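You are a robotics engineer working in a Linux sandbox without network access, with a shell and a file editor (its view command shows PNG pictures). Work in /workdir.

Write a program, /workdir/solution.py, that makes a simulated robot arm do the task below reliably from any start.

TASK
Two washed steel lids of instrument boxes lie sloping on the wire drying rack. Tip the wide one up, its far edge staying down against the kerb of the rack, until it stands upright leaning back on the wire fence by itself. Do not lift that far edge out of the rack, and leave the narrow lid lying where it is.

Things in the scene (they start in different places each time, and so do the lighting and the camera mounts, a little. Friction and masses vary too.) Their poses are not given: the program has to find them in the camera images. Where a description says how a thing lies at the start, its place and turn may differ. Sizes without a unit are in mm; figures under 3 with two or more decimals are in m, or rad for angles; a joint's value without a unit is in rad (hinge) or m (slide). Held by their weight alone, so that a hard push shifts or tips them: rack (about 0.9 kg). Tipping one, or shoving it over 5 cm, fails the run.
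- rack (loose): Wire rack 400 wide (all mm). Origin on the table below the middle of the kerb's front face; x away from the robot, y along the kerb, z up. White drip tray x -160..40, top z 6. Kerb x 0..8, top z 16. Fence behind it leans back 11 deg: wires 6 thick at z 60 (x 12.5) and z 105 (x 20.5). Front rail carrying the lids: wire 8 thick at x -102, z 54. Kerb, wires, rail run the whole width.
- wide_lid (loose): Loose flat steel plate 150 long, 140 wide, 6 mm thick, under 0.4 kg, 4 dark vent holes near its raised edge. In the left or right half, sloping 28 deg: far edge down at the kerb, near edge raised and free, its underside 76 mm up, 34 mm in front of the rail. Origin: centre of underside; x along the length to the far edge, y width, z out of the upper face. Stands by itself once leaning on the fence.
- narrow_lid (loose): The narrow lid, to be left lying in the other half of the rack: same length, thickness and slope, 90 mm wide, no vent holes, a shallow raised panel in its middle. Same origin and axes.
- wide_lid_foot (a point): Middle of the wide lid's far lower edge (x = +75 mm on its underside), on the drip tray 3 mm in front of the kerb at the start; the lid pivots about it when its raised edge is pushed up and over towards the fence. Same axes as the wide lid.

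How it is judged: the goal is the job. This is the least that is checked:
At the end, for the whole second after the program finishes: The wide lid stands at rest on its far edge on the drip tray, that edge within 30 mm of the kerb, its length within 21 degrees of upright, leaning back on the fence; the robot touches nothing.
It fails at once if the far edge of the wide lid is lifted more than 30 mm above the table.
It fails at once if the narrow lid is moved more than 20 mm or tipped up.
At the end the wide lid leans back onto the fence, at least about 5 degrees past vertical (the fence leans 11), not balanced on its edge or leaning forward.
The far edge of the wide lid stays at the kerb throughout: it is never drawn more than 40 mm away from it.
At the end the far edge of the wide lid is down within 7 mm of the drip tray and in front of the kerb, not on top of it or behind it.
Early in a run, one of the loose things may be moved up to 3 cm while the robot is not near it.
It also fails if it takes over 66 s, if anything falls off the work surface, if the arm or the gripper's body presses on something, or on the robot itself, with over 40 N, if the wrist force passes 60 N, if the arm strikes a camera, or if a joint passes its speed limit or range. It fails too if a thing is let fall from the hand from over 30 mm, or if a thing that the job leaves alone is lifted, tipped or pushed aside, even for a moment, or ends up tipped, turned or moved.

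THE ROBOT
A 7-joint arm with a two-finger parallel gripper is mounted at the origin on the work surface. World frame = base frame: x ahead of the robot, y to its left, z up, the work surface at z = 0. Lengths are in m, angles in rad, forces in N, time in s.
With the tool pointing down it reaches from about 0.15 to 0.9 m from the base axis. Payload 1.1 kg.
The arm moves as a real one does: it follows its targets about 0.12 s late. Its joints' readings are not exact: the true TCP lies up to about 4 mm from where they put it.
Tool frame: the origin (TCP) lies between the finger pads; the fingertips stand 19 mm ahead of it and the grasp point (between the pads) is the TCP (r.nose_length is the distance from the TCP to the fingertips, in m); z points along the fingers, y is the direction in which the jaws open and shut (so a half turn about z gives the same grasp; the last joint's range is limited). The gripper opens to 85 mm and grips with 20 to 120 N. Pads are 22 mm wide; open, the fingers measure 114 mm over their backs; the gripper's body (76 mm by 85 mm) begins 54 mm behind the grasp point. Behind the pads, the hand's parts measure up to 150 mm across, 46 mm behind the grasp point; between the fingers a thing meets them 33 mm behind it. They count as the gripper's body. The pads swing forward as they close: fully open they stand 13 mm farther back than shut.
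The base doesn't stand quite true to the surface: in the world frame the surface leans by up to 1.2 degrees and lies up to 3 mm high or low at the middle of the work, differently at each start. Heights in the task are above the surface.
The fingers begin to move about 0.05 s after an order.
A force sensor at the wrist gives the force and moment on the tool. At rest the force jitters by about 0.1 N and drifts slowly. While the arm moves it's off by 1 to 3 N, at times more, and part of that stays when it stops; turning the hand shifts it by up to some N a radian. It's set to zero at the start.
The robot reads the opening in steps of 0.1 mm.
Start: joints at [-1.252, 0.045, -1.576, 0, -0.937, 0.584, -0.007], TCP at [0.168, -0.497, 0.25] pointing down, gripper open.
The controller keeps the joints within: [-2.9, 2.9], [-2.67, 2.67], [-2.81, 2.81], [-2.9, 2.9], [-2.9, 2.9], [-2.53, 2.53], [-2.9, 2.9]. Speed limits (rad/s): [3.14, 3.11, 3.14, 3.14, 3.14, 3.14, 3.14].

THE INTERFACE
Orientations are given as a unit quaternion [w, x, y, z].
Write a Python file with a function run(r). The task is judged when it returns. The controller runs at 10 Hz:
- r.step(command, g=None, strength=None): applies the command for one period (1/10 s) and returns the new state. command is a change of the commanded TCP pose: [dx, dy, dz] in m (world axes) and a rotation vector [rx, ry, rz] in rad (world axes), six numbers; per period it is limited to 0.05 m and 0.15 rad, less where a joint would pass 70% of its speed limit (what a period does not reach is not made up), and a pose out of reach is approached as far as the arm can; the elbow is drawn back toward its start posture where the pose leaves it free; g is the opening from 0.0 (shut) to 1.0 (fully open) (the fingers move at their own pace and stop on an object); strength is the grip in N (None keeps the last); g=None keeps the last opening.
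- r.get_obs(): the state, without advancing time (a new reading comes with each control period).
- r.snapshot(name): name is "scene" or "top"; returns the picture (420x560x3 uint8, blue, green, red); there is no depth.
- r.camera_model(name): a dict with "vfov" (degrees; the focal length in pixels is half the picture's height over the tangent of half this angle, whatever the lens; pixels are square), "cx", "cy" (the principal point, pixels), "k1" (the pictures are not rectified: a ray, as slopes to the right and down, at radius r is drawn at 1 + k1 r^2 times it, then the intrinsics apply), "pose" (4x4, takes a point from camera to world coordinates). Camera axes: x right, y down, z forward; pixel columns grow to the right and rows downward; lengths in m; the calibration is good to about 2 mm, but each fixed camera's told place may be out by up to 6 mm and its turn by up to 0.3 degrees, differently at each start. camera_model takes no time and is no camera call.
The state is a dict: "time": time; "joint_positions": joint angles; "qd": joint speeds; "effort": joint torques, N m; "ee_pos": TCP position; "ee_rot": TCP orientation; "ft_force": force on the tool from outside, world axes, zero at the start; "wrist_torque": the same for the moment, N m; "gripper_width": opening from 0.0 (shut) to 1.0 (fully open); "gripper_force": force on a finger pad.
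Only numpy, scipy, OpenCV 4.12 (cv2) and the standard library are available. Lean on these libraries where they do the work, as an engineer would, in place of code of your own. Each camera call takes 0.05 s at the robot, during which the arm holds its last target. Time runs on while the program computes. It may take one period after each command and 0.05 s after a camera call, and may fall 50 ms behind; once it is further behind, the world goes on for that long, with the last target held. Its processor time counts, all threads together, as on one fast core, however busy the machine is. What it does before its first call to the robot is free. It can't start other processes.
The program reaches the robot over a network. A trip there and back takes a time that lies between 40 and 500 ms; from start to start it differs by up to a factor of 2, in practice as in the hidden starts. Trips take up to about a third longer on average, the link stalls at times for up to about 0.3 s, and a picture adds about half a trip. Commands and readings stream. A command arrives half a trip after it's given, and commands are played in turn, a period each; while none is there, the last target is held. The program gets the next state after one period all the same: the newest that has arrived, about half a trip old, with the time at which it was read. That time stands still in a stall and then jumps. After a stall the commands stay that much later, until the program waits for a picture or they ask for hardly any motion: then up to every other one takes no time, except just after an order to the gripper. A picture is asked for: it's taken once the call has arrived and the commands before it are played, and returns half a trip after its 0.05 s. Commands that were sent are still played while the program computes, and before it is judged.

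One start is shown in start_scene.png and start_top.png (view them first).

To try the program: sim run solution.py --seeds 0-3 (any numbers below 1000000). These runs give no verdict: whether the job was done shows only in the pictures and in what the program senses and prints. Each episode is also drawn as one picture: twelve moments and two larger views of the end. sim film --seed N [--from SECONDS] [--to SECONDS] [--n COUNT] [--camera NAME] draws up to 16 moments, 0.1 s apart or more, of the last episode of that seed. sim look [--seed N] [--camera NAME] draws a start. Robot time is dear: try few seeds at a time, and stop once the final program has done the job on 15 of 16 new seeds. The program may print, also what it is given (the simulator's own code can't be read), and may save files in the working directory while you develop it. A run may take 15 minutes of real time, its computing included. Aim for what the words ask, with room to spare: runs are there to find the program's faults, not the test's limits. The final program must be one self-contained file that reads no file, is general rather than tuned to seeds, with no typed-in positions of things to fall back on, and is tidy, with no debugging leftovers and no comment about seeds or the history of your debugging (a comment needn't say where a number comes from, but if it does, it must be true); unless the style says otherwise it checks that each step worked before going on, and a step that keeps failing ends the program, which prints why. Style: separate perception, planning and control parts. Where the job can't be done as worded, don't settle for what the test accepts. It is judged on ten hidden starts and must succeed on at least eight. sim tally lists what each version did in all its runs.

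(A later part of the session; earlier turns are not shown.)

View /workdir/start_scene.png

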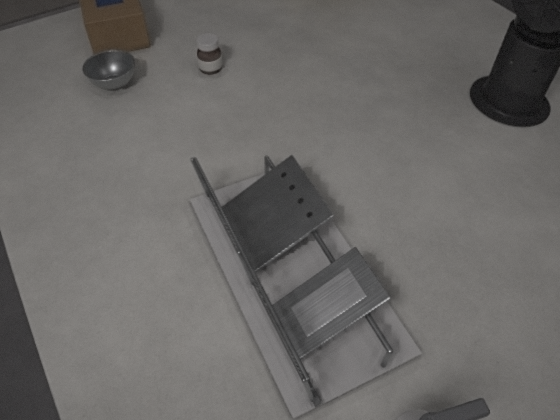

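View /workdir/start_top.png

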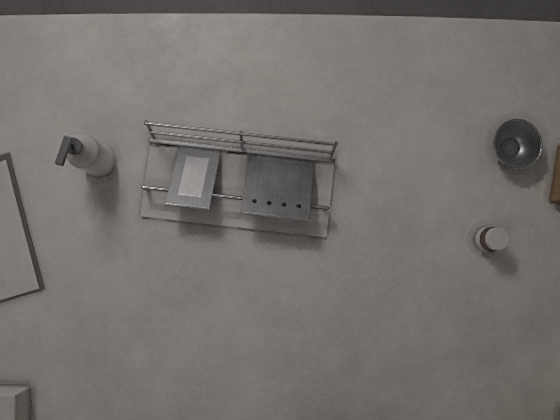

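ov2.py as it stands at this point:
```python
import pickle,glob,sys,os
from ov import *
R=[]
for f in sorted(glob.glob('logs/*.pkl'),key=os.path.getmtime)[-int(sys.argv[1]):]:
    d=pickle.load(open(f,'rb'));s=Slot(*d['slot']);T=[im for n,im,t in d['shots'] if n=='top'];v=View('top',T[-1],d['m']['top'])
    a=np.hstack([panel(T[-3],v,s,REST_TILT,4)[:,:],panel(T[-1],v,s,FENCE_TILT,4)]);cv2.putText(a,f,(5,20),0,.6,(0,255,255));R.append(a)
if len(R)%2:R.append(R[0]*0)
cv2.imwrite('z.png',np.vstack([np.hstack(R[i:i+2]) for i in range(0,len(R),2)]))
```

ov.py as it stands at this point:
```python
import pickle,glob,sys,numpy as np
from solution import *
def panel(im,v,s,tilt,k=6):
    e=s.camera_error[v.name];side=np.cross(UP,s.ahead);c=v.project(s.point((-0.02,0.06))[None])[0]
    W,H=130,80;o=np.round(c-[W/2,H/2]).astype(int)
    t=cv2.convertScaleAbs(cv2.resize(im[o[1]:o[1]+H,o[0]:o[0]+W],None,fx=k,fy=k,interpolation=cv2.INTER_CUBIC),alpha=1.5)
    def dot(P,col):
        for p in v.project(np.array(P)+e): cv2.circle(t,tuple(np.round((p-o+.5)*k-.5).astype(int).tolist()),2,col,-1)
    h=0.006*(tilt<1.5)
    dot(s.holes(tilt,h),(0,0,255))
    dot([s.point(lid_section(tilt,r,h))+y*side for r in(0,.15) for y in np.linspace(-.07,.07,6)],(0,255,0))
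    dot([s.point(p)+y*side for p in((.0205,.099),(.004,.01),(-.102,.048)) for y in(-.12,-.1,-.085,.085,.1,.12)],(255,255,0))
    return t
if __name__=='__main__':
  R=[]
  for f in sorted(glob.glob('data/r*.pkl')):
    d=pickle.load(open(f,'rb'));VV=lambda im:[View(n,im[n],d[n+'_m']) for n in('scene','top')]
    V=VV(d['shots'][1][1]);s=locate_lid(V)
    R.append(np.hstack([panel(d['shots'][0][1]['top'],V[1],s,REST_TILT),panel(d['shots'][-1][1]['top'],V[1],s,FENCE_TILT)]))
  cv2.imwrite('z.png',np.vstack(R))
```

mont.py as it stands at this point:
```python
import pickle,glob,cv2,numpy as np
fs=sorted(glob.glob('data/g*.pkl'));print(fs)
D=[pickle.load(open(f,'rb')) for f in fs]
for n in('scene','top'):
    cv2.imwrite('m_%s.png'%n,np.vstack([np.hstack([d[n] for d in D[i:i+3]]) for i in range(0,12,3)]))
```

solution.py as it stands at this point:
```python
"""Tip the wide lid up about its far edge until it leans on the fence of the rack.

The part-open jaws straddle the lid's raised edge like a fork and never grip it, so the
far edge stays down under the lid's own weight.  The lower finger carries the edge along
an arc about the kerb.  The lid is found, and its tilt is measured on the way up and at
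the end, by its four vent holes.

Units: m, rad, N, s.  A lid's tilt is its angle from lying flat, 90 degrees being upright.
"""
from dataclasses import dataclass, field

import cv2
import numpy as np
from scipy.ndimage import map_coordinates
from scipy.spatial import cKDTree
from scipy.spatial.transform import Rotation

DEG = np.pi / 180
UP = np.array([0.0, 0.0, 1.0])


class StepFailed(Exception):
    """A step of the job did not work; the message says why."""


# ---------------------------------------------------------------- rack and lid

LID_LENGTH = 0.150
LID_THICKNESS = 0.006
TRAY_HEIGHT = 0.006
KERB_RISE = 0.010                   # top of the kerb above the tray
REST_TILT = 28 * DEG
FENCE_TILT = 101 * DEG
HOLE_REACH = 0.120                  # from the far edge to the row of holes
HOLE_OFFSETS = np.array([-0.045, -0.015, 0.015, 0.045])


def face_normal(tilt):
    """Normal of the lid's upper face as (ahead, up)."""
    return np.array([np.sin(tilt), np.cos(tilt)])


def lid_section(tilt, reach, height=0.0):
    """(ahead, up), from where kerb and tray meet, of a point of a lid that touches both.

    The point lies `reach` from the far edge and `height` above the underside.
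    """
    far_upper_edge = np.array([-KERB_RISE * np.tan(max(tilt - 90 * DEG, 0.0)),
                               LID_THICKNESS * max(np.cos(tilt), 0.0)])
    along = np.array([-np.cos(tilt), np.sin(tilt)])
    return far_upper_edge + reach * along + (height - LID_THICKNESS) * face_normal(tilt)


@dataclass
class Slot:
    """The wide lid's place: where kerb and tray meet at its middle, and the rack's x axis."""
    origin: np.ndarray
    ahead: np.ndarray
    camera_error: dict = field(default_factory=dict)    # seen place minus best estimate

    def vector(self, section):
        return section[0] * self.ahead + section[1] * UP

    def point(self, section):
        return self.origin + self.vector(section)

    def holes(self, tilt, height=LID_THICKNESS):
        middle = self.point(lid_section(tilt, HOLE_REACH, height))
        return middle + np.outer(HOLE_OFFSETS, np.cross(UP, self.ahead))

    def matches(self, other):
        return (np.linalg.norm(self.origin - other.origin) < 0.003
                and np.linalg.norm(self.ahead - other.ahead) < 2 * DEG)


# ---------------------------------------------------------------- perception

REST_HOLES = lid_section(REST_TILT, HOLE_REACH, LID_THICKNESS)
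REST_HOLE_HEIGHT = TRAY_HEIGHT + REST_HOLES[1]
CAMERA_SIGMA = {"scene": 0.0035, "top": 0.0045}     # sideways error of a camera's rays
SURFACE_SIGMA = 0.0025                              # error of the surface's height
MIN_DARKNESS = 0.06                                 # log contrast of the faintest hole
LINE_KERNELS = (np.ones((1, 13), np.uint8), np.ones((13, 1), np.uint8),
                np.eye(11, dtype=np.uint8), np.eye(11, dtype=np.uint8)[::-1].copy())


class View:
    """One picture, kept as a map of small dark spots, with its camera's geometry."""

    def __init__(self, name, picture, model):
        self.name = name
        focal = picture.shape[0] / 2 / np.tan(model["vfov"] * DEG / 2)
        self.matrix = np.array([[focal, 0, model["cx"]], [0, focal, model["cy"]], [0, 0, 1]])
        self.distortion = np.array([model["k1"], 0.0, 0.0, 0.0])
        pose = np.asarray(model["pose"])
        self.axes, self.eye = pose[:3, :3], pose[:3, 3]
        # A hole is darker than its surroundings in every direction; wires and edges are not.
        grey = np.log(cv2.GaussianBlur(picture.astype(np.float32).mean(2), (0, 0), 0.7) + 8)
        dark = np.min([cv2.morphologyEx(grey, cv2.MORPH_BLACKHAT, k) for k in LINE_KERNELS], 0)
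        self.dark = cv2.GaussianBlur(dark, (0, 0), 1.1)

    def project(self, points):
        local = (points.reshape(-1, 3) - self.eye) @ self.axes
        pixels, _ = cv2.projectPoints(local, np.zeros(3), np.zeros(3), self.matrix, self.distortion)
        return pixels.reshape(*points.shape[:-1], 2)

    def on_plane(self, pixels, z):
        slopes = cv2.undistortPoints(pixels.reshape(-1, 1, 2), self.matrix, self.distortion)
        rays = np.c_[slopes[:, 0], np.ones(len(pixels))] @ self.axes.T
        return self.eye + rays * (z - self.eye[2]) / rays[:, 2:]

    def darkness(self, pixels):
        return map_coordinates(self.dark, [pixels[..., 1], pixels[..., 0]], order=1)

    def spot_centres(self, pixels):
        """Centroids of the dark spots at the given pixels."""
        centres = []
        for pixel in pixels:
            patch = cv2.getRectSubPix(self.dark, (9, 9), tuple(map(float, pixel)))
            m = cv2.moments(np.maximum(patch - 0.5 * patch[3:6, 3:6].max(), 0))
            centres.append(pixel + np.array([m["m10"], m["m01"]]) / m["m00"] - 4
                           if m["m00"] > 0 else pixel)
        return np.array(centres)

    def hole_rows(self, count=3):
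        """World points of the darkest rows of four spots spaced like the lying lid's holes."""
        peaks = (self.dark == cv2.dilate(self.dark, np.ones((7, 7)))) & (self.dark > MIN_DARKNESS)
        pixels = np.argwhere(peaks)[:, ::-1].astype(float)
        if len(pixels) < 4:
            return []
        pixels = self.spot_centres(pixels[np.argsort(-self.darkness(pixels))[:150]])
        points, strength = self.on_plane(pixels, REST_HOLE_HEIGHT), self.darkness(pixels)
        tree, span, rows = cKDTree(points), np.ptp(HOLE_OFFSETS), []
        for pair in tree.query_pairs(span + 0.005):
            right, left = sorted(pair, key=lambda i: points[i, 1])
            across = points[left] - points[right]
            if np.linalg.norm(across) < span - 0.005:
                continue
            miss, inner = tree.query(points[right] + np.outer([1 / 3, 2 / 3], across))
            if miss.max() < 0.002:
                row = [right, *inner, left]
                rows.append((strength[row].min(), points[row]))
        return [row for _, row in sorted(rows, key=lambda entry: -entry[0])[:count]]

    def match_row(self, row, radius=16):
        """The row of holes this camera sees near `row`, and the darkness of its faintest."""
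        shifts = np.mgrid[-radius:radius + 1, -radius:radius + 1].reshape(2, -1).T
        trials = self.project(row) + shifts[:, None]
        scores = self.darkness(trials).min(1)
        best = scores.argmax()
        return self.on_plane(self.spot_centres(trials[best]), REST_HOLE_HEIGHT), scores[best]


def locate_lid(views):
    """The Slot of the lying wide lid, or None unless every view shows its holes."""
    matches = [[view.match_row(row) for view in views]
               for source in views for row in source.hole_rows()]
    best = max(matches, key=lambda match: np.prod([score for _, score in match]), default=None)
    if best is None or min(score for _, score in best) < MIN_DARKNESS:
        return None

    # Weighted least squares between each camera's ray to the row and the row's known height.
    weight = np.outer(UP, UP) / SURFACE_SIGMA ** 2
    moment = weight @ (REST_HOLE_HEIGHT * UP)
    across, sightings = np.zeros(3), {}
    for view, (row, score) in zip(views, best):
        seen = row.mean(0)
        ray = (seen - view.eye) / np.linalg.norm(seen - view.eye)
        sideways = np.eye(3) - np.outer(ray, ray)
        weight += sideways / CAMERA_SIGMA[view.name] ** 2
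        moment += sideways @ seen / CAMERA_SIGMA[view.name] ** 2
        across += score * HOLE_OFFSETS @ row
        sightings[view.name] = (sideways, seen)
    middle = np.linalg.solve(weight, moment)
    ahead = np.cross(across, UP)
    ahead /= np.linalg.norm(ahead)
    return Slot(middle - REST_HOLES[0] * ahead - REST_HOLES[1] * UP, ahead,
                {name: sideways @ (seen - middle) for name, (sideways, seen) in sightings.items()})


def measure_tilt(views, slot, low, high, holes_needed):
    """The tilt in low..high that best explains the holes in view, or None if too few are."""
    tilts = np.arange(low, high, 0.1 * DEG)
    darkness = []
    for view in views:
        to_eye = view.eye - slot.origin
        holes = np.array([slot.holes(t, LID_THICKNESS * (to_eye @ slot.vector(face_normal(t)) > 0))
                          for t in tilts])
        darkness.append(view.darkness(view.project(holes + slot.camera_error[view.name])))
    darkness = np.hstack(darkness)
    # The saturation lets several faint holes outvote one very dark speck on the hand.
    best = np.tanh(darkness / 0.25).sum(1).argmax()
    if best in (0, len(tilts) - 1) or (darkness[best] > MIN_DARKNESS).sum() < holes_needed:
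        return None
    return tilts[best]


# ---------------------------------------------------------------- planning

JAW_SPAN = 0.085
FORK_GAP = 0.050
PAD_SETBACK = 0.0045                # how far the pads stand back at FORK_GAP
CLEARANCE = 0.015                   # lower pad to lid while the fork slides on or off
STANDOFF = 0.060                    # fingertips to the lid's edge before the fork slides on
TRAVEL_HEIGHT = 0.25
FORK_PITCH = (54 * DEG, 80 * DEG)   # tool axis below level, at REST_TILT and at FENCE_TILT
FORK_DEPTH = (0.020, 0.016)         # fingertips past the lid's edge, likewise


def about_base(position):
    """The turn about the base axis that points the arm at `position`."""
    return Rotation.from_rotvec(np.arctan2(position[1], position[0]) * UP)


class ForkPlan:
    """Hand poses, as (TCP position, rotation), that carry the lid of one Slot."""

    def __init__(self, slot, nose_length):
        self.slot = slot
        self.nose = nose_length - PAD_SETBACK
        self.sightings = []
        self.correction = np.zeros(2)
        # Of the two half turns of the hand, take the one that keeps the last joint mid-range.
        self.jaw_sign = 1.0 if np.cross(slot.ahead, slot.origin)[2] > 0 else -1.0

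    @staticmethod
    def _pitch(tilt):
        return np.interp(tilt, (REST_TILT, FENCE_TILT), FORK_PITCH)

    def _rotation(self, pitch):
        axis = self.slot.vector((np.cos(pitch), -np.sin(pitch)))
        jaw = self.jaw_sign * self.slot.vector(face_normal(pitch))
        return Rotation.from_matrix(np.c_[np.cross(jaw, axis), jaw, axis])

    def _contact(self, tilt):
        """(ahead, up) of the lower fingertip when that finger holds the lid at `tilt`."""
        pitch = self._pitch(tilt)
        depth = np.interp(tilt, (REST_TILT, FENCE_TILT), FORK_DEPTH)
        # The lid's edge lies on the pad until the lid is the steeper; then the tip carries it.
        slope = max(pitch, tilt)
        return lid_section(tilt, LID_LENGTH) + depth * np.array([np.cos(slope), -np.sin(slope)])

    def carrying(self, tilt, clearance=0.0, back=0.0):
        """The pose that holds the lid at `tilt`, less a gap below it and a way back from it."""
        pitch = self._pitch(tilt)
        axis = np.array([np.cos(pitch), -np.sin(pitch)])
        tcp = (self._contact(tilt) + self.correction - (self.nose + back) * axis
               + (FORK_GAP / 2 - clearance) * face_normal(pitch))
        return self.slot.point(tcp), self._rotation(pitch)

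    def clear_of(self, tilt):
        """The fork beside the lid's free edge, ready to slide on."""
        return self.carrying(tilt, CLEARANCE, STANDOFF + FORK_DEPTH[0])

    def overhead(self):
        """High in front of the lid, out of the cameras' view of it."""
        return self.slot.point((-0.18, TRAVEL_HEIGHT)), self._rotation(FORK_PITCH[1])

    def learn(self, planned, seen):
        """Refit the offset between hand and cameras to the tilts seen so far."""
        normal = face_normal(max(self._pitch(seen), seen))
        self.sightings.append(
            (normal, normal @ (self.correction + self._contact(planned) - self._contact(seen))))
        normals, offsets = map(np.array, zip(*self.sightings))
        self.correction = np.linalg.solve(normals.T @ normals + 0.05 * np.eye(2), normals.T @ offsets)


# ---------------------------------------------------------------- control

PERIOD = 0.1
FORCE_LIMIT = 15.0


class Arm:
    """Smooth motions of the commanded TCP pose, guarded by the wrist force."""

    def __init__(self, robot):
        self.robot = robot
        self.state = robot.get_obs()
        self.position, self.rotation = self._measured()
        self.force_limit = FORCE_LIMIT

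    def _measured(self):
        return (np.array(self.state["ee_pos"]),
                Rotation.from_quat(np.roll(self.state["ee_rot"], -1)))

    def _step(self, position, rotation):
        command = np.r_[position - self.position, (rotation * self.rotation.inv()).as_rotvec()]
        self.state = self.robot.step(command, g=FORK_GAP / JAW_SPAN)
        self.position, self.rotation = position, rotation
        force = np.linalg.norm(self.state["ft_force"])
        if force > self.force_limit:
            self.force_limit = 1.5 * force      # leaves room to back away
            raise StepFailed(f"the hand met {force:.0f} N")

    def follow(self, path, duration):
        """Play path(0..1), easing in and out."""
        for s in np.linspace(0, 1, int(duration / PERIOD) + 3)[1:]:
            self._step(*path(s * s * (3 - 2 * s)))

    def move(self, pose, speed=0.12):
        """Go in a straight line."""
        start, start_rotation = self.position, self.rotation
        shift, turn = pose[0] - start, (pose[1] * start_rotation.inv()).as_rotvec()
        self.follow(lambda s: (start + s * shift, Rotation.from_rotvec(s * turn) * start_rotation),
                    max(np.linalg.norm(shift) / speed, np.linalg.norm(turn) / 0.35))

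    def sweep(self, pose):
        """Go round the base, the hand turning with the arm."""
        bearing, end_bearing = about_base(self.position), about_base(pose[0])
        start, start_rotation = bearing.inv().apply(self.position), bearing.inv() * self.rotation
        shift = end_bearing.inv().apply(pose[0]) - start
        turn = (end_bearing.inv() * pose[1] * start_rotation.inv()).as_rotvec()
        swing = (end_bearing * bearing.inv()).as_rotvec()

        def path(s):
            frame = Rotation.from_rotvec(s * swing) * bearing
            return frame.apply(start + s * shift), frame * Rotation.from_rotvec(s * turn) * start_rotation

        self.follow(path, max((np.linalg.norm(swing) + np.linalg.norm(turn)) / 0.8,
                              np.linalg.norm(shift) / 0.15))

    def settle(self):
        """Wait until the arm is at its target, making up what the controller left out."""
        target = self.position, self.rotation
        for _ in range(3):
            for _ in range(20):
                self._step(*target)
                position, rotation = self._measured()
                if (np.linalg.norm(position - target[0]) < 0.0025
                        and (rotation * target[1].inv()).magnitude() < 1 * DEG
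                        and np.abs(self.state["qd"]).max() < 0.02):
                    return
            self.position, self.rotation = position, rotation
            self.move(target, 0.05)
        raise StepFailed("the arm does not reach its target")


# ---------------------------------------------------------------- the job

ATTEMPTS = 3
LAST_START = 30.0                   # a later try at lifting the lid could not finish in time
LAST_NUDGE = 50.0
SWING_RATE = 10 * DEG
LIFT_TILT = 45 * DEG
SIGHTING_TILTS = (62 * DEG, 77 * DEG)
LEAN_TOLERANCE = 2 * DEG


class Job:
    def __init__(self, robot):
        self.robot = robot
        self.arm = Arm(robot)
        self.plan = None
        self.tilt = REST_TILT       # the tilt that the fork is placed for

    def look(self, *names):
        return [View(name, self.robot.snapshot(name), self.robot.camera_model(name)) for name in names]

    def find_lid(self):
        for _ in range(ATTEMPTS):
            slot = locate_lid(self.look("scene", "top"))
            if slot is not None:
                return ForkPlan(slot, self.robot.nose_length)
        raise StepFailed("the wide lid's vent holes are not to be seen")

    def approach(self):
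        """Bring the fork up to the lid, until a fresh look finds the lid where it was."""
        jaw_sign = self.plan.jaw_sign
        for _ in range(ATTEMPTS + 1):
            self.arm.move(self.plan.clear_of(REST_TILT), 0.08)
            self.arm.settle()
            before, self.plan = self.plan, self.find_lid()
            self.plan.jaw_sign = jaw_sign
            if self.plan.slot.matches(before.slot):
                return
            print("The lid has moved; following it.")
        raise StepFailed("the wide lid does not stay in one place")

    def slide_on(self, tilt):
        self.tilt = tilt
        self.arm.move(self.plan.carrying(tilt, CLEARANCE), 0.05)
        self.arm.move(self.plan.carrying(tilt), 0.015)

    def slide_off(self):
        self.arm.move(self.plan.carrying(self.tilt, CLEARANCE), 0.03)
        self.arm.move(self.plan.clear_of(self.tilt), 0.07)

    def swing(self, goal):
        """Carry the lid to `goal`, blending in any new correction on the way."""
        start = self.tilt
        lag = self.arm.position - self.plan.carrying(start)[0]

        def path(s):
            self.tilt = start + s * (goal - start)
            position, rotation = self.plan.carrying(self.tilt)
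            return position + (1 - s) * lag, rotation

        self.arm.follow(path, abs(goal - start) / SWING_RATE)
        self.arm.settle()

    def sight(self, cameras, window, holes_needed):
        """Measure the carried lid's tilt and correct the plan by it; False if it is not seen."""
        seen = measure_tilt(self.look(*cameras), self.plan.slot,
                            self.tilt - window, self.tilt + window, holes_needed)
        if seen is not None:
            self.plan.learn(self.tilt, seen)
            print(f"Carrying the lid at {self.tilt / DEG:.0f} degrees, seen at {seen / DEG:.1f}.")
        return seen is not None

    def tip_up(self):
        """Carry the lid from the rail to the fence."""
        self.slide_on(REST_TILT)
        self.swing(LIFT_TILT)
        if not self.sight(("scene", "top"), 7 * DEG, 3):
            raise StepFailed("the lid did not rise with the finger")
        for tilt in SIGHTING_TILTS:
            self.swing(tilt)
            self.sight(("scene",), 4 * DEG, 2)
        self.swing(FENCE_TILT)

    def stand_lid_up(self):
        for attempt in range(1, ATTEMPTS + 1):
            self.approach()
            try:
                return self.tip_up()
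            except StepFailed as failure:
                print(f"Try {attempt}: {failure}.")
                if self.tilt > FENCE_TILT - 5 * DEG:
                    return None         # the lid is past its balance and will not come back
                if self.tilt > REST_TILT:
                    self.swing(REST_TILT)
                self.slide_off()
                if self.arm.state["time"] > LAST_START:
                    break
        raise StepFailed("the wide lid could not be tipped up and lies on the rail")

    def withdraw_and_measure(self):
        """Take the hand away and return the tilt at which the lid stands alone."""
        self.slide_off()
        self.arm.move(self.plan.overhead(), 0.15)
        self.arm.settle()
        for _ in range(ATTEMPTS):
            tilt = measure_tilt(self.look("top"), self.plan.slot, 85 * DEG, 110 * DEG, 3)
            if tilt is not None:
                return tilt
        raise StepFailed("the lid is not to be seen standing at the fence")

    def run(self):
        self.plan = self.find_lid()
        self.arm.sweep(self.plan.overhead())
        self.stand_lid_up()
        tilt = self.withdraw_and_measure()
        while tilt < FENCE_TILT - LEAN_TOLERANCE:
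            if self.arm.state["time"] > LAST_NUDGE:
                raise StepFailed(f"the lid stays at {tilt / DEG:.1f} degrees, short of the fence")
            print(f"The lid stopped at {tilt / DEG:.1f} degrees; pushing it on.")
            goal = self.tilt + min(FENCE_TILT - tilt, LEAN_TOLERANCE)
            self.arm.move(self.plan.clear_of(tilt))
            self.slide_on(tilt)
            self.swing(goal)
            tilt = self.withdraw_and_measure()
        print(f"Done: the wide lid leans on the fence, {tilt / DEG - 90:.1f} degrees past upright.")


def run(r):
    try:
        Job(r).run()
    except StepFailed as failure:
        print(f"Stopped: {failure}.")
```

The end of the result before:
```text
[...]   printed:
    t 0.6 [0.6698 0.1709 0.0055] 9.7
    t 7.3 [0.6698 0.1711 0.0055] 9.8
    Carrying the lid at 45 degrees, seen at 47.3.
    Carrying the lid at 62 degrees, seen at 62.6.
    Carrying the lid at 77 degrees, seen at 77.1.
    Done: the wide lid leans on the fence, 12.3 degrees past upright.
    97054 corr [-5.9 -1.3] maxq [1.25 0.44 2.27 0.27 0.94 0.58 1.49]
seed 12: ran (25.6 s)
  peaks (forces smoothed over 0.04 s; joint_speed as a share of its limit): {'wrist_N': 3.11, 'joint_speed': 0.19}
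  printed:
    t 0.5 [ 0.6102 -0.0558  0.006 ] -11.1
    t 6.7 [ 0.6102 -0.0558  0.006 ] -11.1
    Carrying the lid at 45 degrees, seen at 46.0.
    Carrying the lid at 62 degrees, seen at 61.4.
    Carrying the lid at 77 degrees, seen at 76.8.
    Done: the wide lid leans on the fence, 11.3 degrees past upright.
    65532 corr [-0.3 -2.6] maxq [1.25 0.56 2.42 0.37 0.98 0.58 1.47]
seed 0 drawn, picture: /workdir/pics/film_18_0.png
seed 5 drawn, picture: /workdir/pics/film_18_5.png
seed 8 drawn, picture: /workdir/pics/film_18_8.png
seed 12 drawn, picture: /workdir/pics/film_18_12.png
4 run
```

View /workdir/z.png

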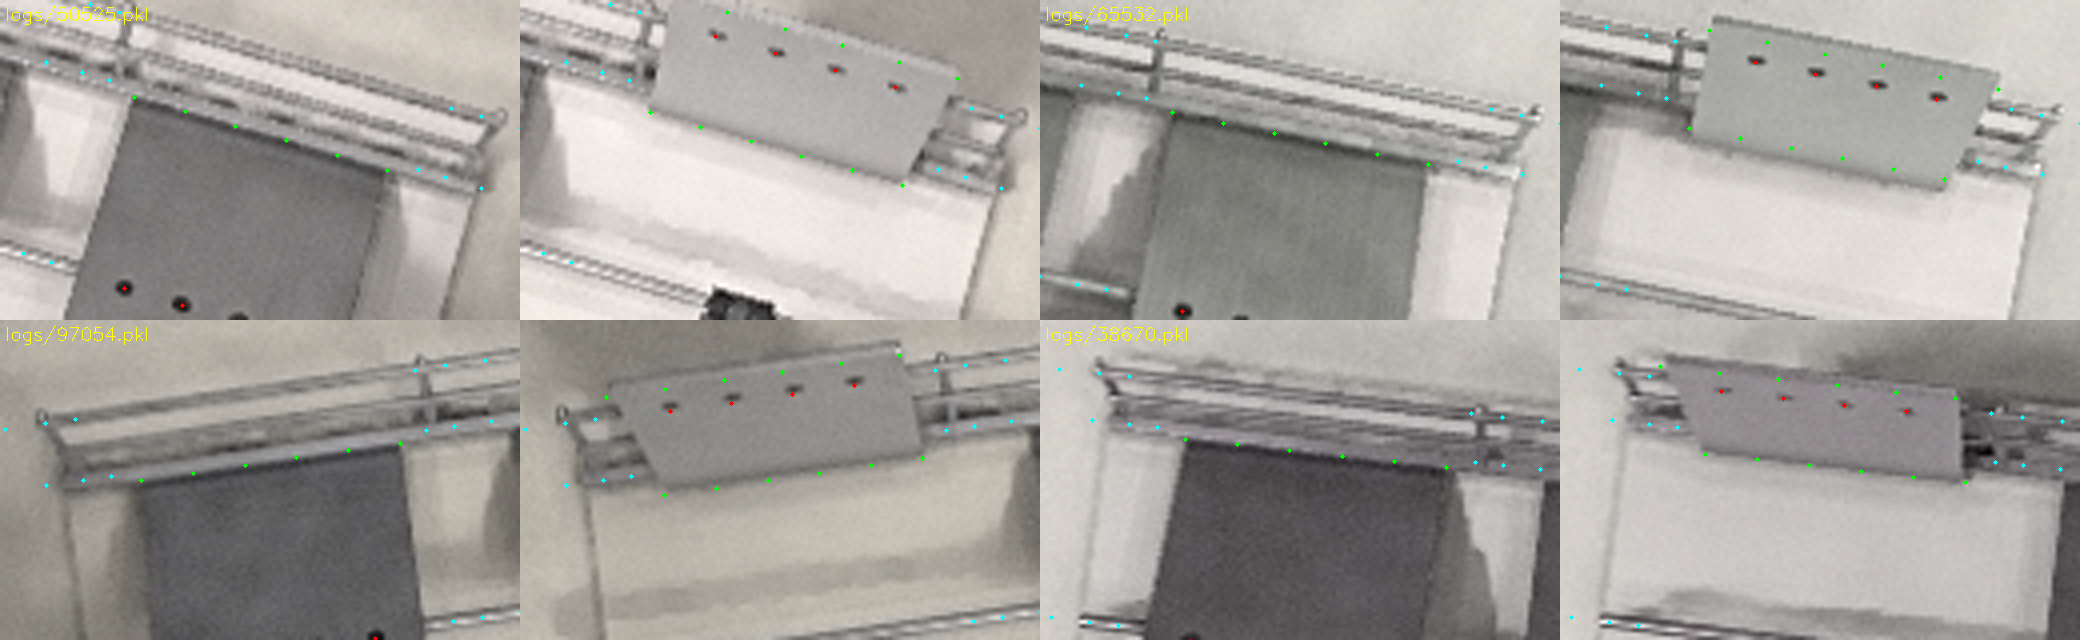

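```bash
cd /workdir; cat > an.py <<'E'
import pickle,glob,sys,os
from solution import *
for f in sorted(glob.glob('logs/*.pkl'),key=os.path.getmtime)[-int(sys.argv[1]):]:
    d=pickle.load(open(f,'rb'));s=Slot(*d['slot']);side=np.cross(UP,s.ahead);print(f)
    for name in('scene','top'):
        T=[(im,t) for n,im,t in d['shots'] if n==name];v=View(name,T[0][0],d['m'][name])
        def rect(im,sg):
            X,Y=np.meshgrid(np.arange(20,175,1.),np.arange(-75,75,1.),indexing='ij')
            P=s.point(lid_section(REST_TILT,0,.006))+X[...,None]*1e-3*s.vector((-np.cos(REST_TILT),np.sin(REST_TILT)))+(Y[...,None]*1e-3+sg*.195)*side+s.camera_error[name]
            uv=v.project(P).astype(np.float32);g=cv2.remap(im.mean(2).astype(np.float32),uv[...,0],uv[...,1],cv2.INTER_CUBIC);g=np.log(g+5);return cv2.GaussianBlur(g,(0,0),1.5)-cv2.GaussianBlur(g,(0,0),5)
        sg=max((1,-1),key=lambda k:rect(T[0][0],k)[:100,30:120].std());a=rect(T[0][0],sg);out=[]
        for im,t in T[1:]:
            try:c,W=cv2.findTransformECC(a,rect(im,sg),np.eye(2,3,dtype=np.float32),cv2.MOTION_TRANSLATION);out.append('%.0fs:(%.1f,%.1f|%.2f)'%(t,-W[1,2],W[0,2],c))
            except cv2.error: out.append('x')
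        print('  ',name,*out)
    if len(sys.argv)>2: print('   F',' '.join('%.0f:%.1f/%.1f'%(o['time'],o['ft_force']@s.ahead,o['ft_force'][2]) for o in d['obs'][80:230:5]))
E
python3 an.py 4 f; sim tally
```

```text
logs/50525.pkl
   scene 6s:(-0.0,-0.0|0.99) 12s:(-0.0,-0.0|0.99) 15s:(-0.0,-0.1|0.99) 17s:(0.0,-0.0|0.99)
   top 7s:(0.0,-0.0|0.99) 12s:(0.0,-0.0|0.99) 24s:(0.0,-0.0|0.99)
   F 9:-0.5/-0.3 10:-0.6/-0.4 10:-1.2/-1.3 11:-0.5/-1.8 11:-0.6/-1.7 13:-0.6/-1.5 13:-0.6/-1.1 14:-1.0/-1.3 14:-1.1/-1.1 15:-0.6/-0.8 15:-1.2/-0.7 16:-0.7/-1.0 16:-1.0/-0.8 17:-0.4/-0.4 18:-1.1/-0.4 18:-0.9/-0.8 19:-0.6/-0.2 19:-1.1/-0.0 20:-0.6/-0.2 20:-0.6/0.1 21:-0.2/-0.3 21:-0.4/-0.0 22:-0.6/-0.5 22:-0.6/-0.3 23:-0.4/0.3 23:-1.3/0.1 24:-2.1/0.1
logs/65532.pkl
   scene 6s:(0.0,0.0|1.00) 12s:(0.1,0.0|0.90) 15s:(0.3,-0.0|0.81) 17s:(0.5,0.1|0.67)
   top 7s:(0.0,-0.0|0.97) 12s:(0.2,0.3|0.82) 24s:(0.1,-0.1|0.92)
   F 9:0.4/0.2 10:-2.0/-0.1 10:-2.6/-0.5 11:-2.3/0.5 11:-1.1/-0.4 12:-0.1/-0.9 13:-0.2/-0.8 13:-0.1/-1.2 14:-0.1/-0.4 14:-0.1/-0.6 15:-0.5/-0.4 16:-0.9/0.4 16:-0.4/0.8 17:-0.2/0.8 18:-0.1/0.5 18:-0.4/0.4 19:0.0/0.7 19:-0.1/0.4 20:0.2/0.3 20:-0.9/-0.1 21:0.5/0.2 21:0.1/0.3 22:0.0/-0.1 22:0.3/0.2 23:0.8/0.2 23:0.3/0.7 24:0.2/0.2
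logs/97054.pkl
   scene x x x x
   top 7s:(-0.1,0.0|0.96) 13s:(0.6,-0.1|0.92) 25s:(0.7,-0.1|0.90)
   F 9:1.3/0.4 10:1.2/0.5 10:-1.1/0.7 11:-0.6/0.2 11:1.1/-0.7 12:1.0/-0.3 12:1.5/-0.3 14:1.2/-0.1 14:0.7/-0.4 15:1.2/-0.4 15:1.2/-0.4 16:1.3/-0.2 16:1.2/-0.3 17:1.5/-0.0 17:1.3/0.1 18:1.4/-0.2 19:1.4/0.2 19:1.5/0.2 20:1.5/0.3 20:1.7/0.2 21:1.6/0.1 21:1.6/0.1 22:1.7/0.2 22:1.6/-0.2 23:1.5/0.2 23:2.2/0.6 24:3.0/-0.0 24:1.6/0.4
logs/38670.pkl
   scene x x x x
   top 8s:(0.2,0.0|0.93) 14s:(0.3,0.1|0.86) 27s:(0.2,-0.0|0.92)
   F 10:-0.4/-0.1 11:-0.3/-0.3 11:-0.6/-0.0 12:-1.3/-1.2 12:-1.3/-0.8 13:-0.7/-1.7 14:-1.3/-0.9 15:-0.8/-1.1 15:-1.3/-0.5 16:-0.6/-1.1 16:-0.5/-1.1 17:-0.3/-1.0 18:-1.0/-0.1 18:-0.6/-0.1 19:-0.1/-0.2 20:-0.4/0.1 20:-0.6/-0.4 21:-0.1/0.2 21:0.2/0.4 22:-0.0/0.1 22:0.2/-0.1 23:-0.9/0.5 23:0.6/-0.2 24:-0.0/-0.3 24:0.2/0.1 25:0.1/-0.4 25:0.8/-0.4 26:0.6/-0.0 26:-0.1/-0.0
version 1, grab.py: 2 runs, on seeds 0-1; peak wrist force 0 N, highest fall 0 mm, largest shift of a thing to be left alone 0 mm
version 2, grab.py: 10 runs, on seeds 2-11; peak wrist force 0 N, highest fall 0 mm, largest shift of a thing to be left alone 0 mm
version 3, proto.py: 2 runs, on seeds 2,9; peak wrist force 3 N, highest fall 0 mm, largest shift of a thing to be left alone 2 mm
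version 4, dev.py: 4 runs, on seeds 0,5,8,12; peak wrist force 3 N, highest fall 0 mm, largest shift of a thing to be left alone 1 mm
The program as it stands hasn't run.
/workdir/an.py:10: RuntimeWarning: invalid value encountered in log
  uv=v.project(P).astype(np.float32);g=cv2.remap(im.mean(2).astype(np.float32),uv[...,0],uv[...,1],cv2.INTER_CUBIC);g=np.log(g+5);return cv2.GaussianBlur(g,(0,0),1.5)-cv2.GaussianBlur(g,(0,0),5)
```

```bash
cd /workdir; python3 - <<'E'
s=open('solution.py').read()
def rep(a,b):
    global s
    assert s.count(a)==1,a
    s=s.replace(a,b)
rep("STANDOFF = 0.060 ","STANDOFF = 0.070 ")
rep("TRAVEL_HEIGHT = 0.25\n","LOOKOUT = (-0.25, 0.25)             # (ahead, up) of the hand while the cameras look\n")
rep("self.slot.point((-0.18, TRAVEL_HEIGHT))","self.slot.point(LOOKOUT)")
rep('''    def __init__(self, slot, nose_length):
''','''    def __init__(self, slot, nose_length, jaw_sign=None):
''')
rep("self.jaw_sign = 1.0 if np.cross(slot.ahead, slot.origin)[2] > 0 else -1.0","self.jaw_sign = jaw_sign or (1.0 if np.cross(slot.ahead, slot.origin)[2] > 0 else -1.0)")
a=s.index("    def find_lid(self)");b=s.index("    def slide_on")
s=s[:a]+'''    def find_lid(self):
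        for _ in range(ATTEMPTS):
            slot = locate_lid(self.look("scene", "top"))
            if slot is not None:
                return slot
        raise StepFailed("the wide lid's vent holes are not to be seen")

    def approach(self):
        """Look from above, bring the fork up to the lid, and check that it is still there."""
        for attempt in range(ATTEMPTS):
            self.arm.move(self.plan.overhead())
            self.arm.settle()
            earlier = self.plan.slot
            self.plan = ForkPlan(self.find_lid(), self.robot.nose_length, self.plan.jaw_sign)
            self.arm.move(self.plan.clear_of(REST_TILT))
            self.arm.settle()
            slot = locate_lid(self.look("scene", "top"))
            if slot is None and attempt > 0:
                slot = earlier          # the hand hides a hole: two looks from above must agree
            if slot is not None and slot.matches(self.plan.slot):
                return
            print("The lid is not seen where it was; looking again.")
        raise StepFailed("the wide lid does not stay in one place")

'''+s[b:]
a=s.index("    def sight(");b=s.index("    def stand_lid_up")
s=s[:a]+'''    def correct(self, seen):
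        print(f"Carrying the lid at {self.tilt / DEG:.0f} degrees, seen at {seen / DEG:.1f}.")
        self.plan.learn(self.tilt, seen)

    def tip_up(self):
        """Carry the lid from the rail to the fence, correcting the arc by what is seen."""
        slot = self.plan.slot
        self.slide_on(REST_TILT)
        self.swing(LIFT_TILT)
        seen = measure_tilt(self.look("scene", "top"), slot,
                            REST_TILT - SIGHTING_WINDOW, LIFT_TILT + LIFT_TOLERANCE, 3)
        if seen is None or seen < LIFT_TILT - LIFT_TOLERANCE:
            raise StepFailed("the lid did not rise with the finger")
        self.correct(seen)
        for tilt in SIGHTING_TILTS:
            self.swing(tilt)
            seen = measure_tilt(self.look("scene"), slot,
                                tilt - SIGHTING_WINDOW, tilt + SIGHTING_WINDOW, 2)
            if seen is not None:        # a steep lid may be too nearly edge-on to show its holes
                self.correct(seen)
        self.swing(FENCE_TILT)

'''+s[b:]
rep("SIGHTING_TILTS = (62 * DEG, 77 * DEG)\n","LIFT_TOLERANCE = 7 * DEG\nSIGHTING_TILTS = (62 * DEG, 77 * DEG)\nSIGHTING_WINDOW = 4 * DEG\n")
rep("        self.plan = self.find_lid()\n","        self.plan = ForkPlan(self.find_lid(), self.robot.nose_length)\n")
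rep('''                return self.tip_up()
''','''                self.tip_up()
                return
''')
rep("return None         # the lid is past","return              # the lid is past")
rep("LAST_NUDGE = 50.0","LAST_NUDGE = 50.0                   # nor could a later push towards the fence")
open('solution.py','w').write(s)
t=open('tail.txt').read().replace("pl.slot.","pl.")
open('tail.txt','w').write(t)
E
# fault A: first insertion falls short; fault B: first swing stops at 92 deg
cat solution.py tail.txt > fa.py; cat >> fa.py <<'E'
_tip=Job.tip_up;_sw=Job.swing;N={'a':0,'b':0}
def tip(self):
    if not N['a']:
        N['a']=1;self.plan.correction=np.array([-0.035,0.02])
    _tip(self)
Job.tip_up=tip
E
cat solution.py tail.txt > fb.py; cat >> fb.py <<'E'
_sw=Job.swing;N={'b':0}
def sw(self,g):
    if g==FENCE_TILT and not N['b']:
        N['b']=1;_sw(self,91.5*DEG);return
    _sw(self,g)
Job.swing=sw
E
# nearest placement, in free air in front of a far rack
cat solution.py > fc.py; cat >> fc.py <<'E'
def run(r):
    j=Job(r)
    for y,yaw in((0,0),(0.0,-0.08),(0.05,0.3)):
        p=ForkPlan(Slot(np.array([.51,y,.03]),np.array([np.cos(yaw),np.sin(yaw),0])),r.nose_length)
        j.arm.sweep(p.overhead());j.arm.settle();print(j.arm.state['joint_positions'].round(2))
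        for q in(p.clear_of(REST_TILT),p.carrying(REST_TILT,CLEARANCE),p.overhead()):
            j.arm.move(q);j.arm.settle();print(j.arm.state['time'],j.arm.state['joint_positions'].round(2),j.arm.state['effort'].round(0))
E
sim run fa.py --seeds 13; sim run fb.py --seeds 14; sim run fc.py --seeds 9
```

```text
seed 13: ran (43.29 s)
  peaks (forces smoothed over 0.04 s; joint_speed as a share of its limit): {'wrist_N': 1.66, 'joint_speed': 0.2}
  printed:
    t 0.6 [0.6922 0.0466 0.0068] -8.2
    t 5.2 [0.6922 0.0465 0.0068] -8.3
    Try 1: the lid did not rise with the finger.
    t 20.1 [0.6922 0.0466 0.0068] -8.2
    Carrying the lid at 45 degrees, seen at 45.1.
    Carrying the lid at 62 degrees, seen at 61.7.
    Carrying the lid at 77 degrees, seen at 77.2.
    Done: the wide lid leans on the fence, 11.6 degrees past upright.
    11903 corr [-0.   0.1] maxq [1.25 0.46 2.29 0.61 0.97 0.58 1.35]
seed 13 drawn, picture: /workdir/pics/film_19_13.png
1 run
seed 14: ran (27.99 s, 0.2 s of it while the program computed)
  peaks (forces smoothed over 0.04 s; joint_speed as a share of its limit): {'wrist_N': 2.06, 'joint_speed': 0.19}
  printed:
    t 0.8 [ 0.5857 -0.0464  0.0056] 12.4
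    t 5.0 [ 0.5857 -0.0463  0.0056] 12.4
    Carrying the lid at 45 degrees, seen at 45.3.
    Carrying the lid at 62 degrees, seen at 61.7.
    Carrying the lid at 77 degrees, seen at 77.5.
    Done: the wide lid leans on the fence, 12.6 degrees past upright.
    01316 corr [-1.   0.9] maxq [1.25 0.57 2.42 0.72 1.09 0.58 1.19]
seed 14 drawn, picture: /workdir/pics/film_20_14.png
1 run
seed 9: ran (34.18 s)
  peaks (forces smoothed over 0.04 s; joint_speed as a share of its limit): {'wrist_N': 0.78, 'joint_speed': 0.33}
  printed:
    [-0.02 -0.8  -2.09  0.   -1.24  0.44  1.55]
    6.6833 [-0.04 -1.06 -2.52  0.03 -1.06 -0.01  1.52] [-5. 18. 28.  1.  2. -2. -0.]
    8.0833 [-0.03 -0.74 -2.58  0.03 -0.8  -0.13  1.53] [ 5.  7. 16. -2.  4. -2.  0.]
    10.5583 [-0.02 -0.79 -2.08  0.   -1.27  0.4   1.55] [ 5. 13. 26. -2.  1.  1.  0.]
    [ 0.11 -0.79 -2.08 -0.03 -1.25  0.43 -1.39]
    17.6833 [ 0.31 -1.04 -2.53 -0.25 -1.06  0.02 -1.13] [ 5. 17. 28. -3.  1. -2.  0.]
    19.0917 [ 0.19 -0.72 -2.58 -0.25 -0.81 -0.12 -1.16] [-5.  6. 16. -3.  4. -2.  0.]
    21.6917 [ 0.11 -0.78 -2.07 -0.03 -1.28  0.4  -1.39] [-5. 10. 26.  1.  2.  1. -0.]
    [-0.24 -0.74 -2.06  0.09 -1.24  0.43  1.05]
    28.3583 [-0.62 -0.96 -2.51  0.52 -1.08  0.15  0.56] [-5. 16. 28.  3.  1. -2. -0.]
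    29.9833 [-0.4  -0.65 -2.55  0.55 -0.84 -0.03  0.58] [ 5. -1. 15.  3.  3. -1. -0.]
    32.5833 [-0.24 -0.73 -2.05  0.09 -1.27  0.4   1.05] [ 5.  7. 25. -2.  3.  1.  0.]
seed 9 drawn, picture: /workdir/pics/film_21_9.png
1 run
```

```bash
cd /workdir; sed -i 's/_sw(self,91.5\*DEG);return/_sw(self,88.7*DEG);return/' fb.py; sim run fb.py --seeds 14; python3 ov2.py 2
```

View /workdir/z.png

```text
seed 14: ran (39.02 s)
  peaks (forces smoothed over 0.04 s; joint_speed as a share of its limit): {'wrist_N': 2.05, 'joint_speed': 0.19}
  printed:
    t 0.8 [ 0.5857 -0.0464  0.0056] 12.4
    t 4.9 [ 0.5856 -0.0463  0.0056] 12.5
    Carrying the lid at 45 degrees, seen at 45.3.
    Carrying the lid at 62 degrees, seen at 61.7.
    Carrying the lid at 77 degrees, seen at 77.4.
    The lid stopped at 96.4 degrees; pushing it on.
    Done: the wide lid leans on the fence, 11.6 degrees past upright.
    01316 corr [-0.8  0.6] maxq [1.25 0.57 2.42 0.72 1.09 0.58 1.22]
seed 14 drawn, picture: /workdir/pics/film_22_14.png
1 run
```

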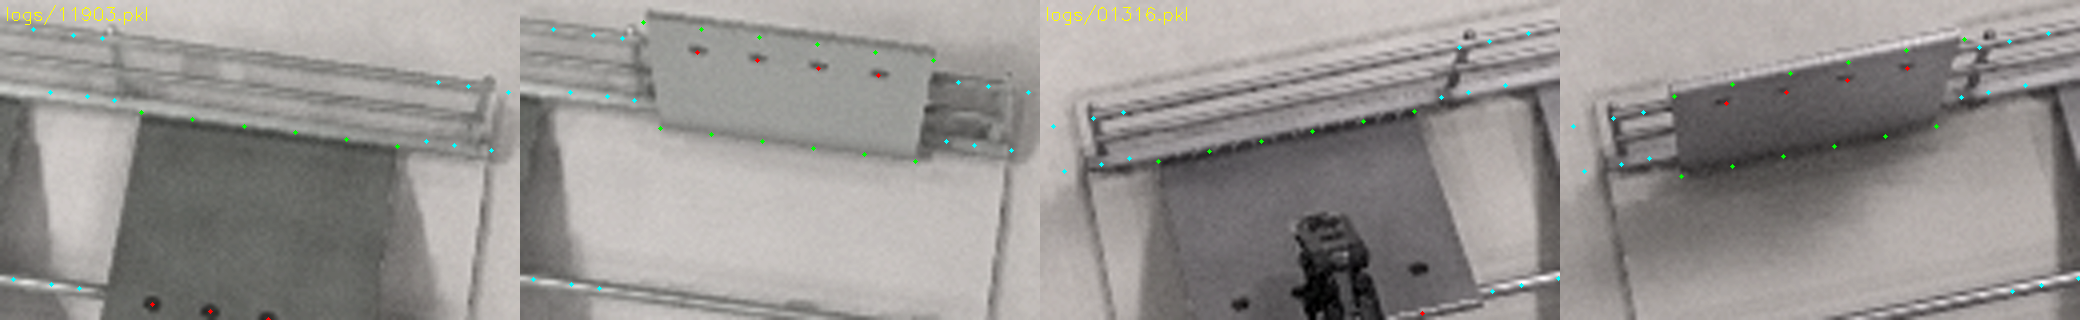

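```bash
cd /workdir; cat > t.py <<'E'
import pickle
from ov import *
d=pickle.load(open('logs/01316.pkl','rb'));s=Slot(*d['slot']);T=[im for n,im,t in d['shots'] if n=='top'];v=View('top',T[-1],d['m']['top'])
cv2.imwrite('z.png',np.vstack([np.hstack([panel(T[1],v,s,REST_TILT),panel(T[-3],v,s,45*DEG)]),np.hstack([panel(T[-2],v,s,96.4*DEG),panel(T[-1],v,s,101*DEG)])]))
print(v.eye,s.origin)
for im in T[-2:]:
    v=View('top',im,d['m']['top'])
    for t in range(88,106): print(t,v.darkness(v.project(s.holes(t*DEG,0)+s.camera_error['top'])).round(2))
E
python3 t.py; sim film --seed 14 --from 18 --to 33 --n 16
```

View /workdir/z.png

```text
[0.48132223 0.03674689 1.21013163] [ 0.5856348  -0.04629634  0.00562165]
88 [0.01 0.02 0.02 0.01]
89 [0.   0.01 0.01 0.  ]
90 [0.   0.01 0.01 0.  ]
91 [0.   0.01 0.   0.  ]
92 [0. 0. 0. 0.]
93 [0. 0. 0. 0.]
94 [0.01 0.01 0.02 0.01]
95 [0.05 0.04 0.05 0.05]
96 [0.1  0.07 0.1  0.11]
97 [0.12 0.06 0.11 0.12]
98 [0.08 0.04 0.07 0.08]
99 [0.04 0.02 0.03 0.03]
100 [0.02 0.02 0.02 0.02]
101 [0.03 0.05 0.04 0.06]
102 [0.06 0.1  0.08 0.11]
103 [0.06 0.1  0.09 0.13]
104 [0.04 0.07 0.06 0.09]
105 [0.02 0.03 0.02 0.04]
88 [0.03 0.02 0.01 0.02]
89 [0.01 0.01 0.01 0.01]
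90 [0.   0.   0.01 0.  ]
91 [0.   0.   0.01 0.  ]
92 [0. 0. 0. 0.]
93 [0. 0. 0. 0.]
94 [0. 0. 0. 0.]
95 [0. 0. 0. 0.]
96 [0. 0. 0. 0.]
97 [0. 0. 0. 0.]
98 [0.01 0.   0.   0.  ]
99 [0.02 0.01 0.01 0.01]
100 [0.06 0.03 0.02 0.04]
101 [0.09 0.06 0.04 0.07]
102 [0.09 0.06 0.05 0.07]
103 [0.06 0.04 0.03 0.05]
104 [0.02 0.01 0.02 0.02]
105 [0.01 0.   0.01 0.  ]
picture: /workdir/pics/part_1_14.png
```

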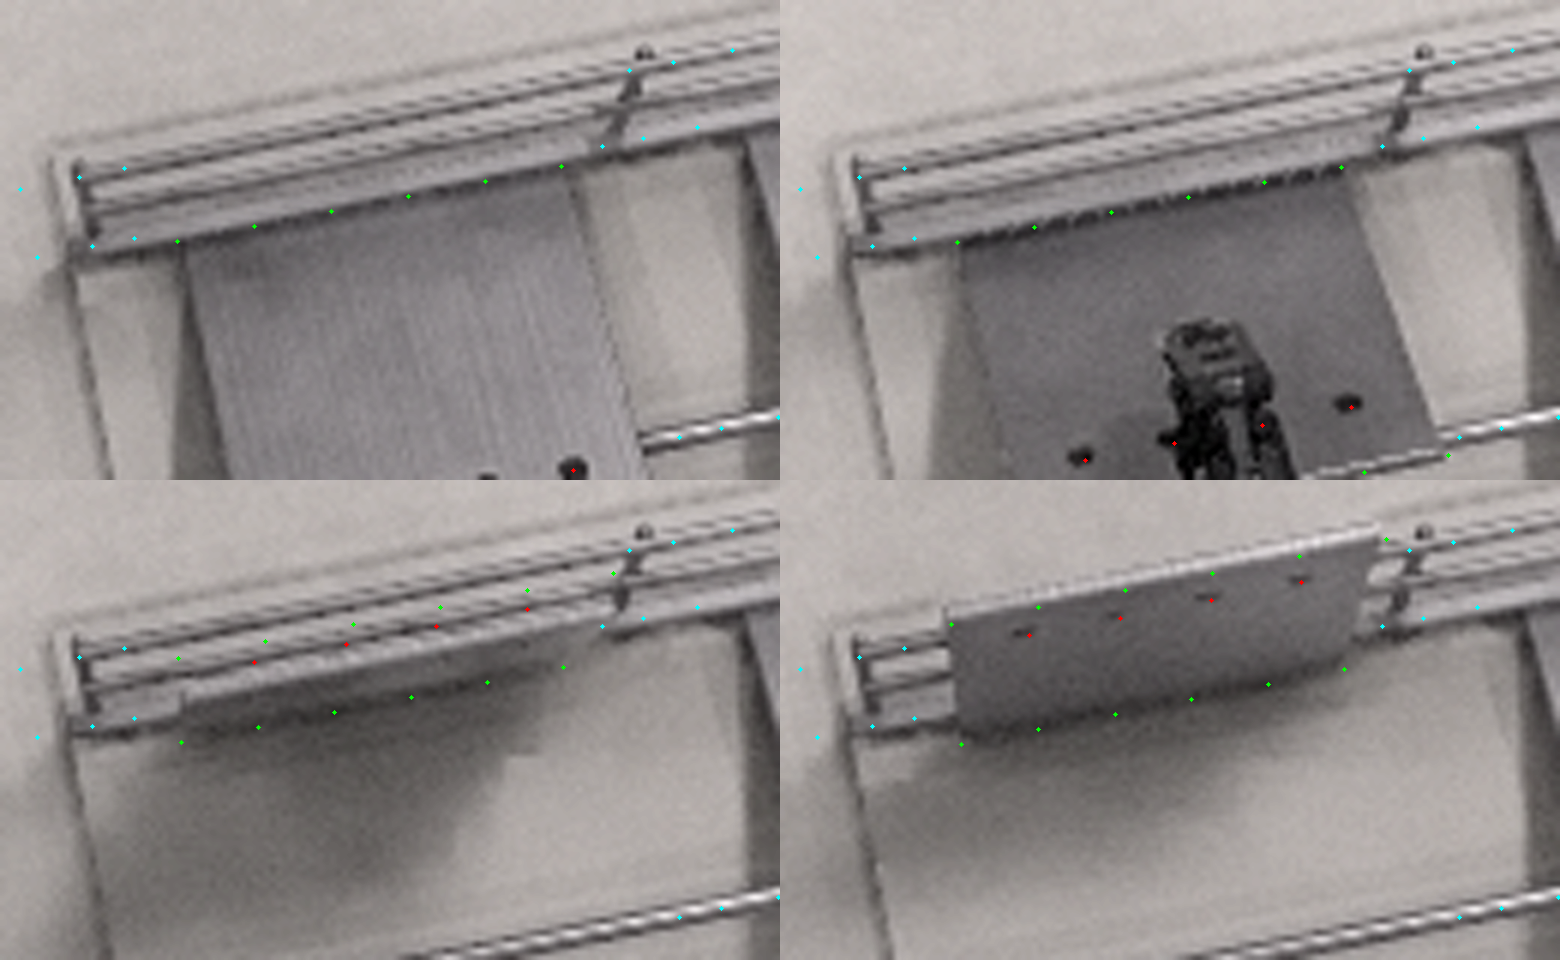

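```bash
cd /workdir; python3 - <<'E'
s=open('solution.py').read()
def rep(a,b):
    global s
    assert s.count(a)==1,a
    s=s.replace(a,b)
rep('''        # A hole is darker than its surroundings in every direction; wires and edges are not.
        grey = np.log(cv2.GaussianBlur(picture.astype(np.float32).mean(2), (0, 0), 0.7) + 8)
        dark = np.min([cv2.morphologyEx(grey, cv2.MORPH_BLACKHAT, k) for k in LINE_KERNELS], 0)
''','''        self.grey = np.log(cv2.GaussianBlur(picture.astype(np.float32).mean(2), (0, 0), 0.7) + 8)
        # A hole is darker than its surroundings in every direction.
        dark = np.min([cv2.morphologyEx(self.grey, cv2.MORPH_BLACKHAT, k) for k in LINE_KERNELS], 0)
''')
rep('''    def spot_centres(''','''    def contrast(self, points, step):
        """How much darker world points look than both their neighbours `step` away."""
        pixels = self.project(np.array([points, points - step, points + step]))
        grey = map_coordinates(self.grey, [pixels[..., 1], pixels[..., 0]], order=1, mode="nearest")
        return grey[1:].min(0) - grey[0]

    def spot_centres(''')
rep("kept as a map of small dark spots,","as log brightness and as a map of small dark spots,")
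a=s.index("    darkness = []");b=s.index("# ---------------------------------------------------------------- planning")
s=s[:a]+'''    # Contrast is taken along the row, so that the wires, which run the same way, show none.
    step = HOLE_SURROUND * np.cross(UP, slot.ahead)
    contrast = []
    for view in views:
        upper_face_shows = [(view.eye - slot.origin) @ slot.vector(face_normal(t)) > 0 for t in tilts]
        holes = np.array([slot.holes(t, LID_THICKNESS if upper else 0.0)
                          for t, upper in zip(tilts, upper_face_shows)])
        contrast.append(view.contrast(holes + slot.camera_error[view.name], step))
    contrast = np.maximum(np.hstack(contrast), 0)
    # The saturation lets several faint holes outvote one very dark speck on the hand.
    best = gaussian_filter1d(np.tanh(contrast / 0.3).sum(1), 5).argmax()
    if best in (0, len(tilts) - 1) or (contrast[best] > MIN_CONTRAST).sum() < holes_needed:
        return None
    return tilts[best]


'''+s[b:]
rep("import map_coordinates","import gaussian_filter1d, map_coordinates")
rep("MIN_DARKNESS = 0.06                                 # log contrast of the faintest hole\n",
"""MIN_DARKNESS = 0.09                                 # log contrast of a hole in the lying lid
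MIN_CONTRAST = 0.05                                 # the same for one seen at a glancing angle
HOLE_SURROUND = 0.010                               # from a hole's centre to bare steel
""")
rep("""        while tilt < FENCE_TILT - LEAN_TOLERANCE:""","""        goal = FENCE_TILT
        while tilt < FENCE_TILT - LEAN_TOLERANCE:""")
rep("goal = self.tilt + min(FENCE_TILT - tilt, LEAN_TOLERANCE)","goal += LEAN_TOLERANCE / 2")
open('solution.py','w').write(s)
E
cat > t2.py <<'E'
import pickle,glob
from solution import *
def m(V,s,lo,hi,n):
    t=measure_tilt(V,s,lo*DEG,hi*DEG,0)
    if t is None: return 'edge'
    return '%s %.1f %s'%('ok ' if measure_tilt(V,s,lo*DEG,hi*DEG,n) else 'NO ',t/DEG,np.hstack([v.contrast(s.holes(t,.006*((v.eye-s.origin)@s.vector(face_normal(t))>0))+s.camera_error[v.name],.01*np.cross(UP,s.ahead)) for v in V]).round(2))
for f in sorted(glob.glob('logs/*.pkl')):
    d=pickle.load(open(f,'rb'));s=Slot(*d['slot']);V=[View(n,im,d['m'][n]) for n,im,t in d['shots']]
    i=max(k for k,v in enumerate(V) if v.name=='scene');print(f)
    print(' 45',m(V[i-3:i-1],s,24,52,3));print(' 62',m([V[i-1]],s,58,66,2));print(' 77',m([V[i]],s,73,81,2))
    for v in V[i+1:]: print(' end',m([v],s,85,110,3))
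    print(' neg',m([V[1]],s,85,110,3),m([V[0]],s,73,81,2),m([V[0]],s,58,66,2))
for f in sorted(glob.glob('data/g*.pkl')):
    d=pickle.load(open(f,'rb'));V=[View(n,d[n],d[n+'_m']) for n in('scene','top')];s=locate_lid(V);print('neg',m(V[1:],s,85,110,3))
E
python3 t2.py
```

```text
logs/01316.pkl
 45 ok  45.9 [ 0.25 -0.04  0.35  0.44  0.69  0.65 -0.39  0.6 ]
 62 ok  62.1 [-0.01 -0.18  0.46  0.57]
 77 ok  77.4 [-0.11  0.11  0.52  0.44]
 end NO  102.5 [-0.08  0.01 -0.03  0.03]
 end ok  101.6 [0.22 0.16 0.12 0.18]
 neg edge edge edge
logs/11903.pkl
 45 ok  44.6 [ 0.11  0.62  0.55  0.62  0.57 -0.3  -0.57  0.5 ]
 62 ok  62.1 [-0.36  0.67  0.69  0.83]
 77 ok  77.3 [-0.48  0.41  0.4   0.46]
 end ok  101.6 [0.32 0.3  0.32 0.33]
 neg NO  102.4 [ 0.01  0.02 -0.02  0.01] NO  75.7 [-0.   -0.16 -0.01  0.01] NO  59.2 [-0.13  0.03 -0.   -0.01]
logs/38670.pkl
 45 ok  45.2 [ 0.38 -0.32  0.46  0.43  0.53  0.26 -0.74  0.65]
 62 ok  61.9 [-0.07 -0.48  0.65  0.64]
 77 ok  77.9 [-0.53  0.27  0.6   0.73]
 end ok  101.3 [0.19 0.17 0.15 0.16]
 neg NO  104.7 [0.01 0.   0.1  0.03] NO  74.1 [-0.18  0.03 -0.01  0.04] NO  58.7 [-0.37 -0.02  0.    0.01]
logs/50525.pkl
 45 ok  45.0 [0.13 0.28 0.31 0.26 0.79 0.37 0.36 0.87]
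 62 ok  62.1 [0.25 0.24 0.32 0.28]
 77 ok  77.1 [0.07 0.09 0.04 0.07]
 end ok  101.3 [0.3  0.37 0.37 0.27]
 neg NO  103.0 [-0.05  0.04  0.1  -0.08] NO  75.2 [ 0.   -0.05 -0.56  0.02] NO  63.0 [-0.04  0.08  0.01 -0.01]
logs/65532.pkl
 45 ok  46.3 [0.09 0.5  0.55 0.64 0.65 0.38 0.01 0.7 ]
 62 ok  61.5 [-0.32  0.39  0.46  0.56]
 77 ok  76.8 [0.27 0.2  0.33 0.32]
 end ok  101.5 [0.52 0.53 0.5  0.51]
 neg NO  93.4 [ 0.03  0.03  0.1  -0.05] edge NO  62.3 [ 0.    0.04 -0.01 -0.01]
logs/97054.pkl
 45 ok  46.7 [ 0.47 -0.09  0.42  0.41  0.84 -0.81 -0.32  0.86]
 62 ok  63.2 [ 0.15 -0.24  0.5   0.45]
 77 ok  76.4 [-0.33 -0.29  0.69  0.62]
 end ok  102.3 [0.37 0.34 0.37 0.34]
 neg NO  102.6 [-0.01 -0.05  0.01  0.09] NO  73.9 [-0.03 -0.    0.01 -0.03] NO  64.1 [-0.16  0.01 -0.02 -0.02]
neg NO  91.4 [ 0.11 -0.07 -0.1  -0.17]
neg NO  102.9 [-0.04  0.03  0.1  -0.08]
neg NO  102.3 [-0.08  0.08  0.02 -0.09]
neg NO  93.9 [ 0.   -0.06  0.06  0.08]
neg ok  92.9 [ 0.1   0.16 -0.09  0.15]
neg NO  104.7 [ 0.03 -0.01  0.1   0.04]
neg NO  87.0 [ 0.04 -0.03 -0.03  0.02]
neg NO  91.4 [-0.04  0.09 -0.03  0.09]
neg NO  104.4 [ 0.    0.01  0.01 -0.01]
neg NO  87.0 [-0.05  0.    0.12  0.1 ]
neg NO  94.2 [ 0.02 -0.04  0.03  0.03]
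neg NO  102.6 [-0.01 -0.06  0.01  0.08]
```

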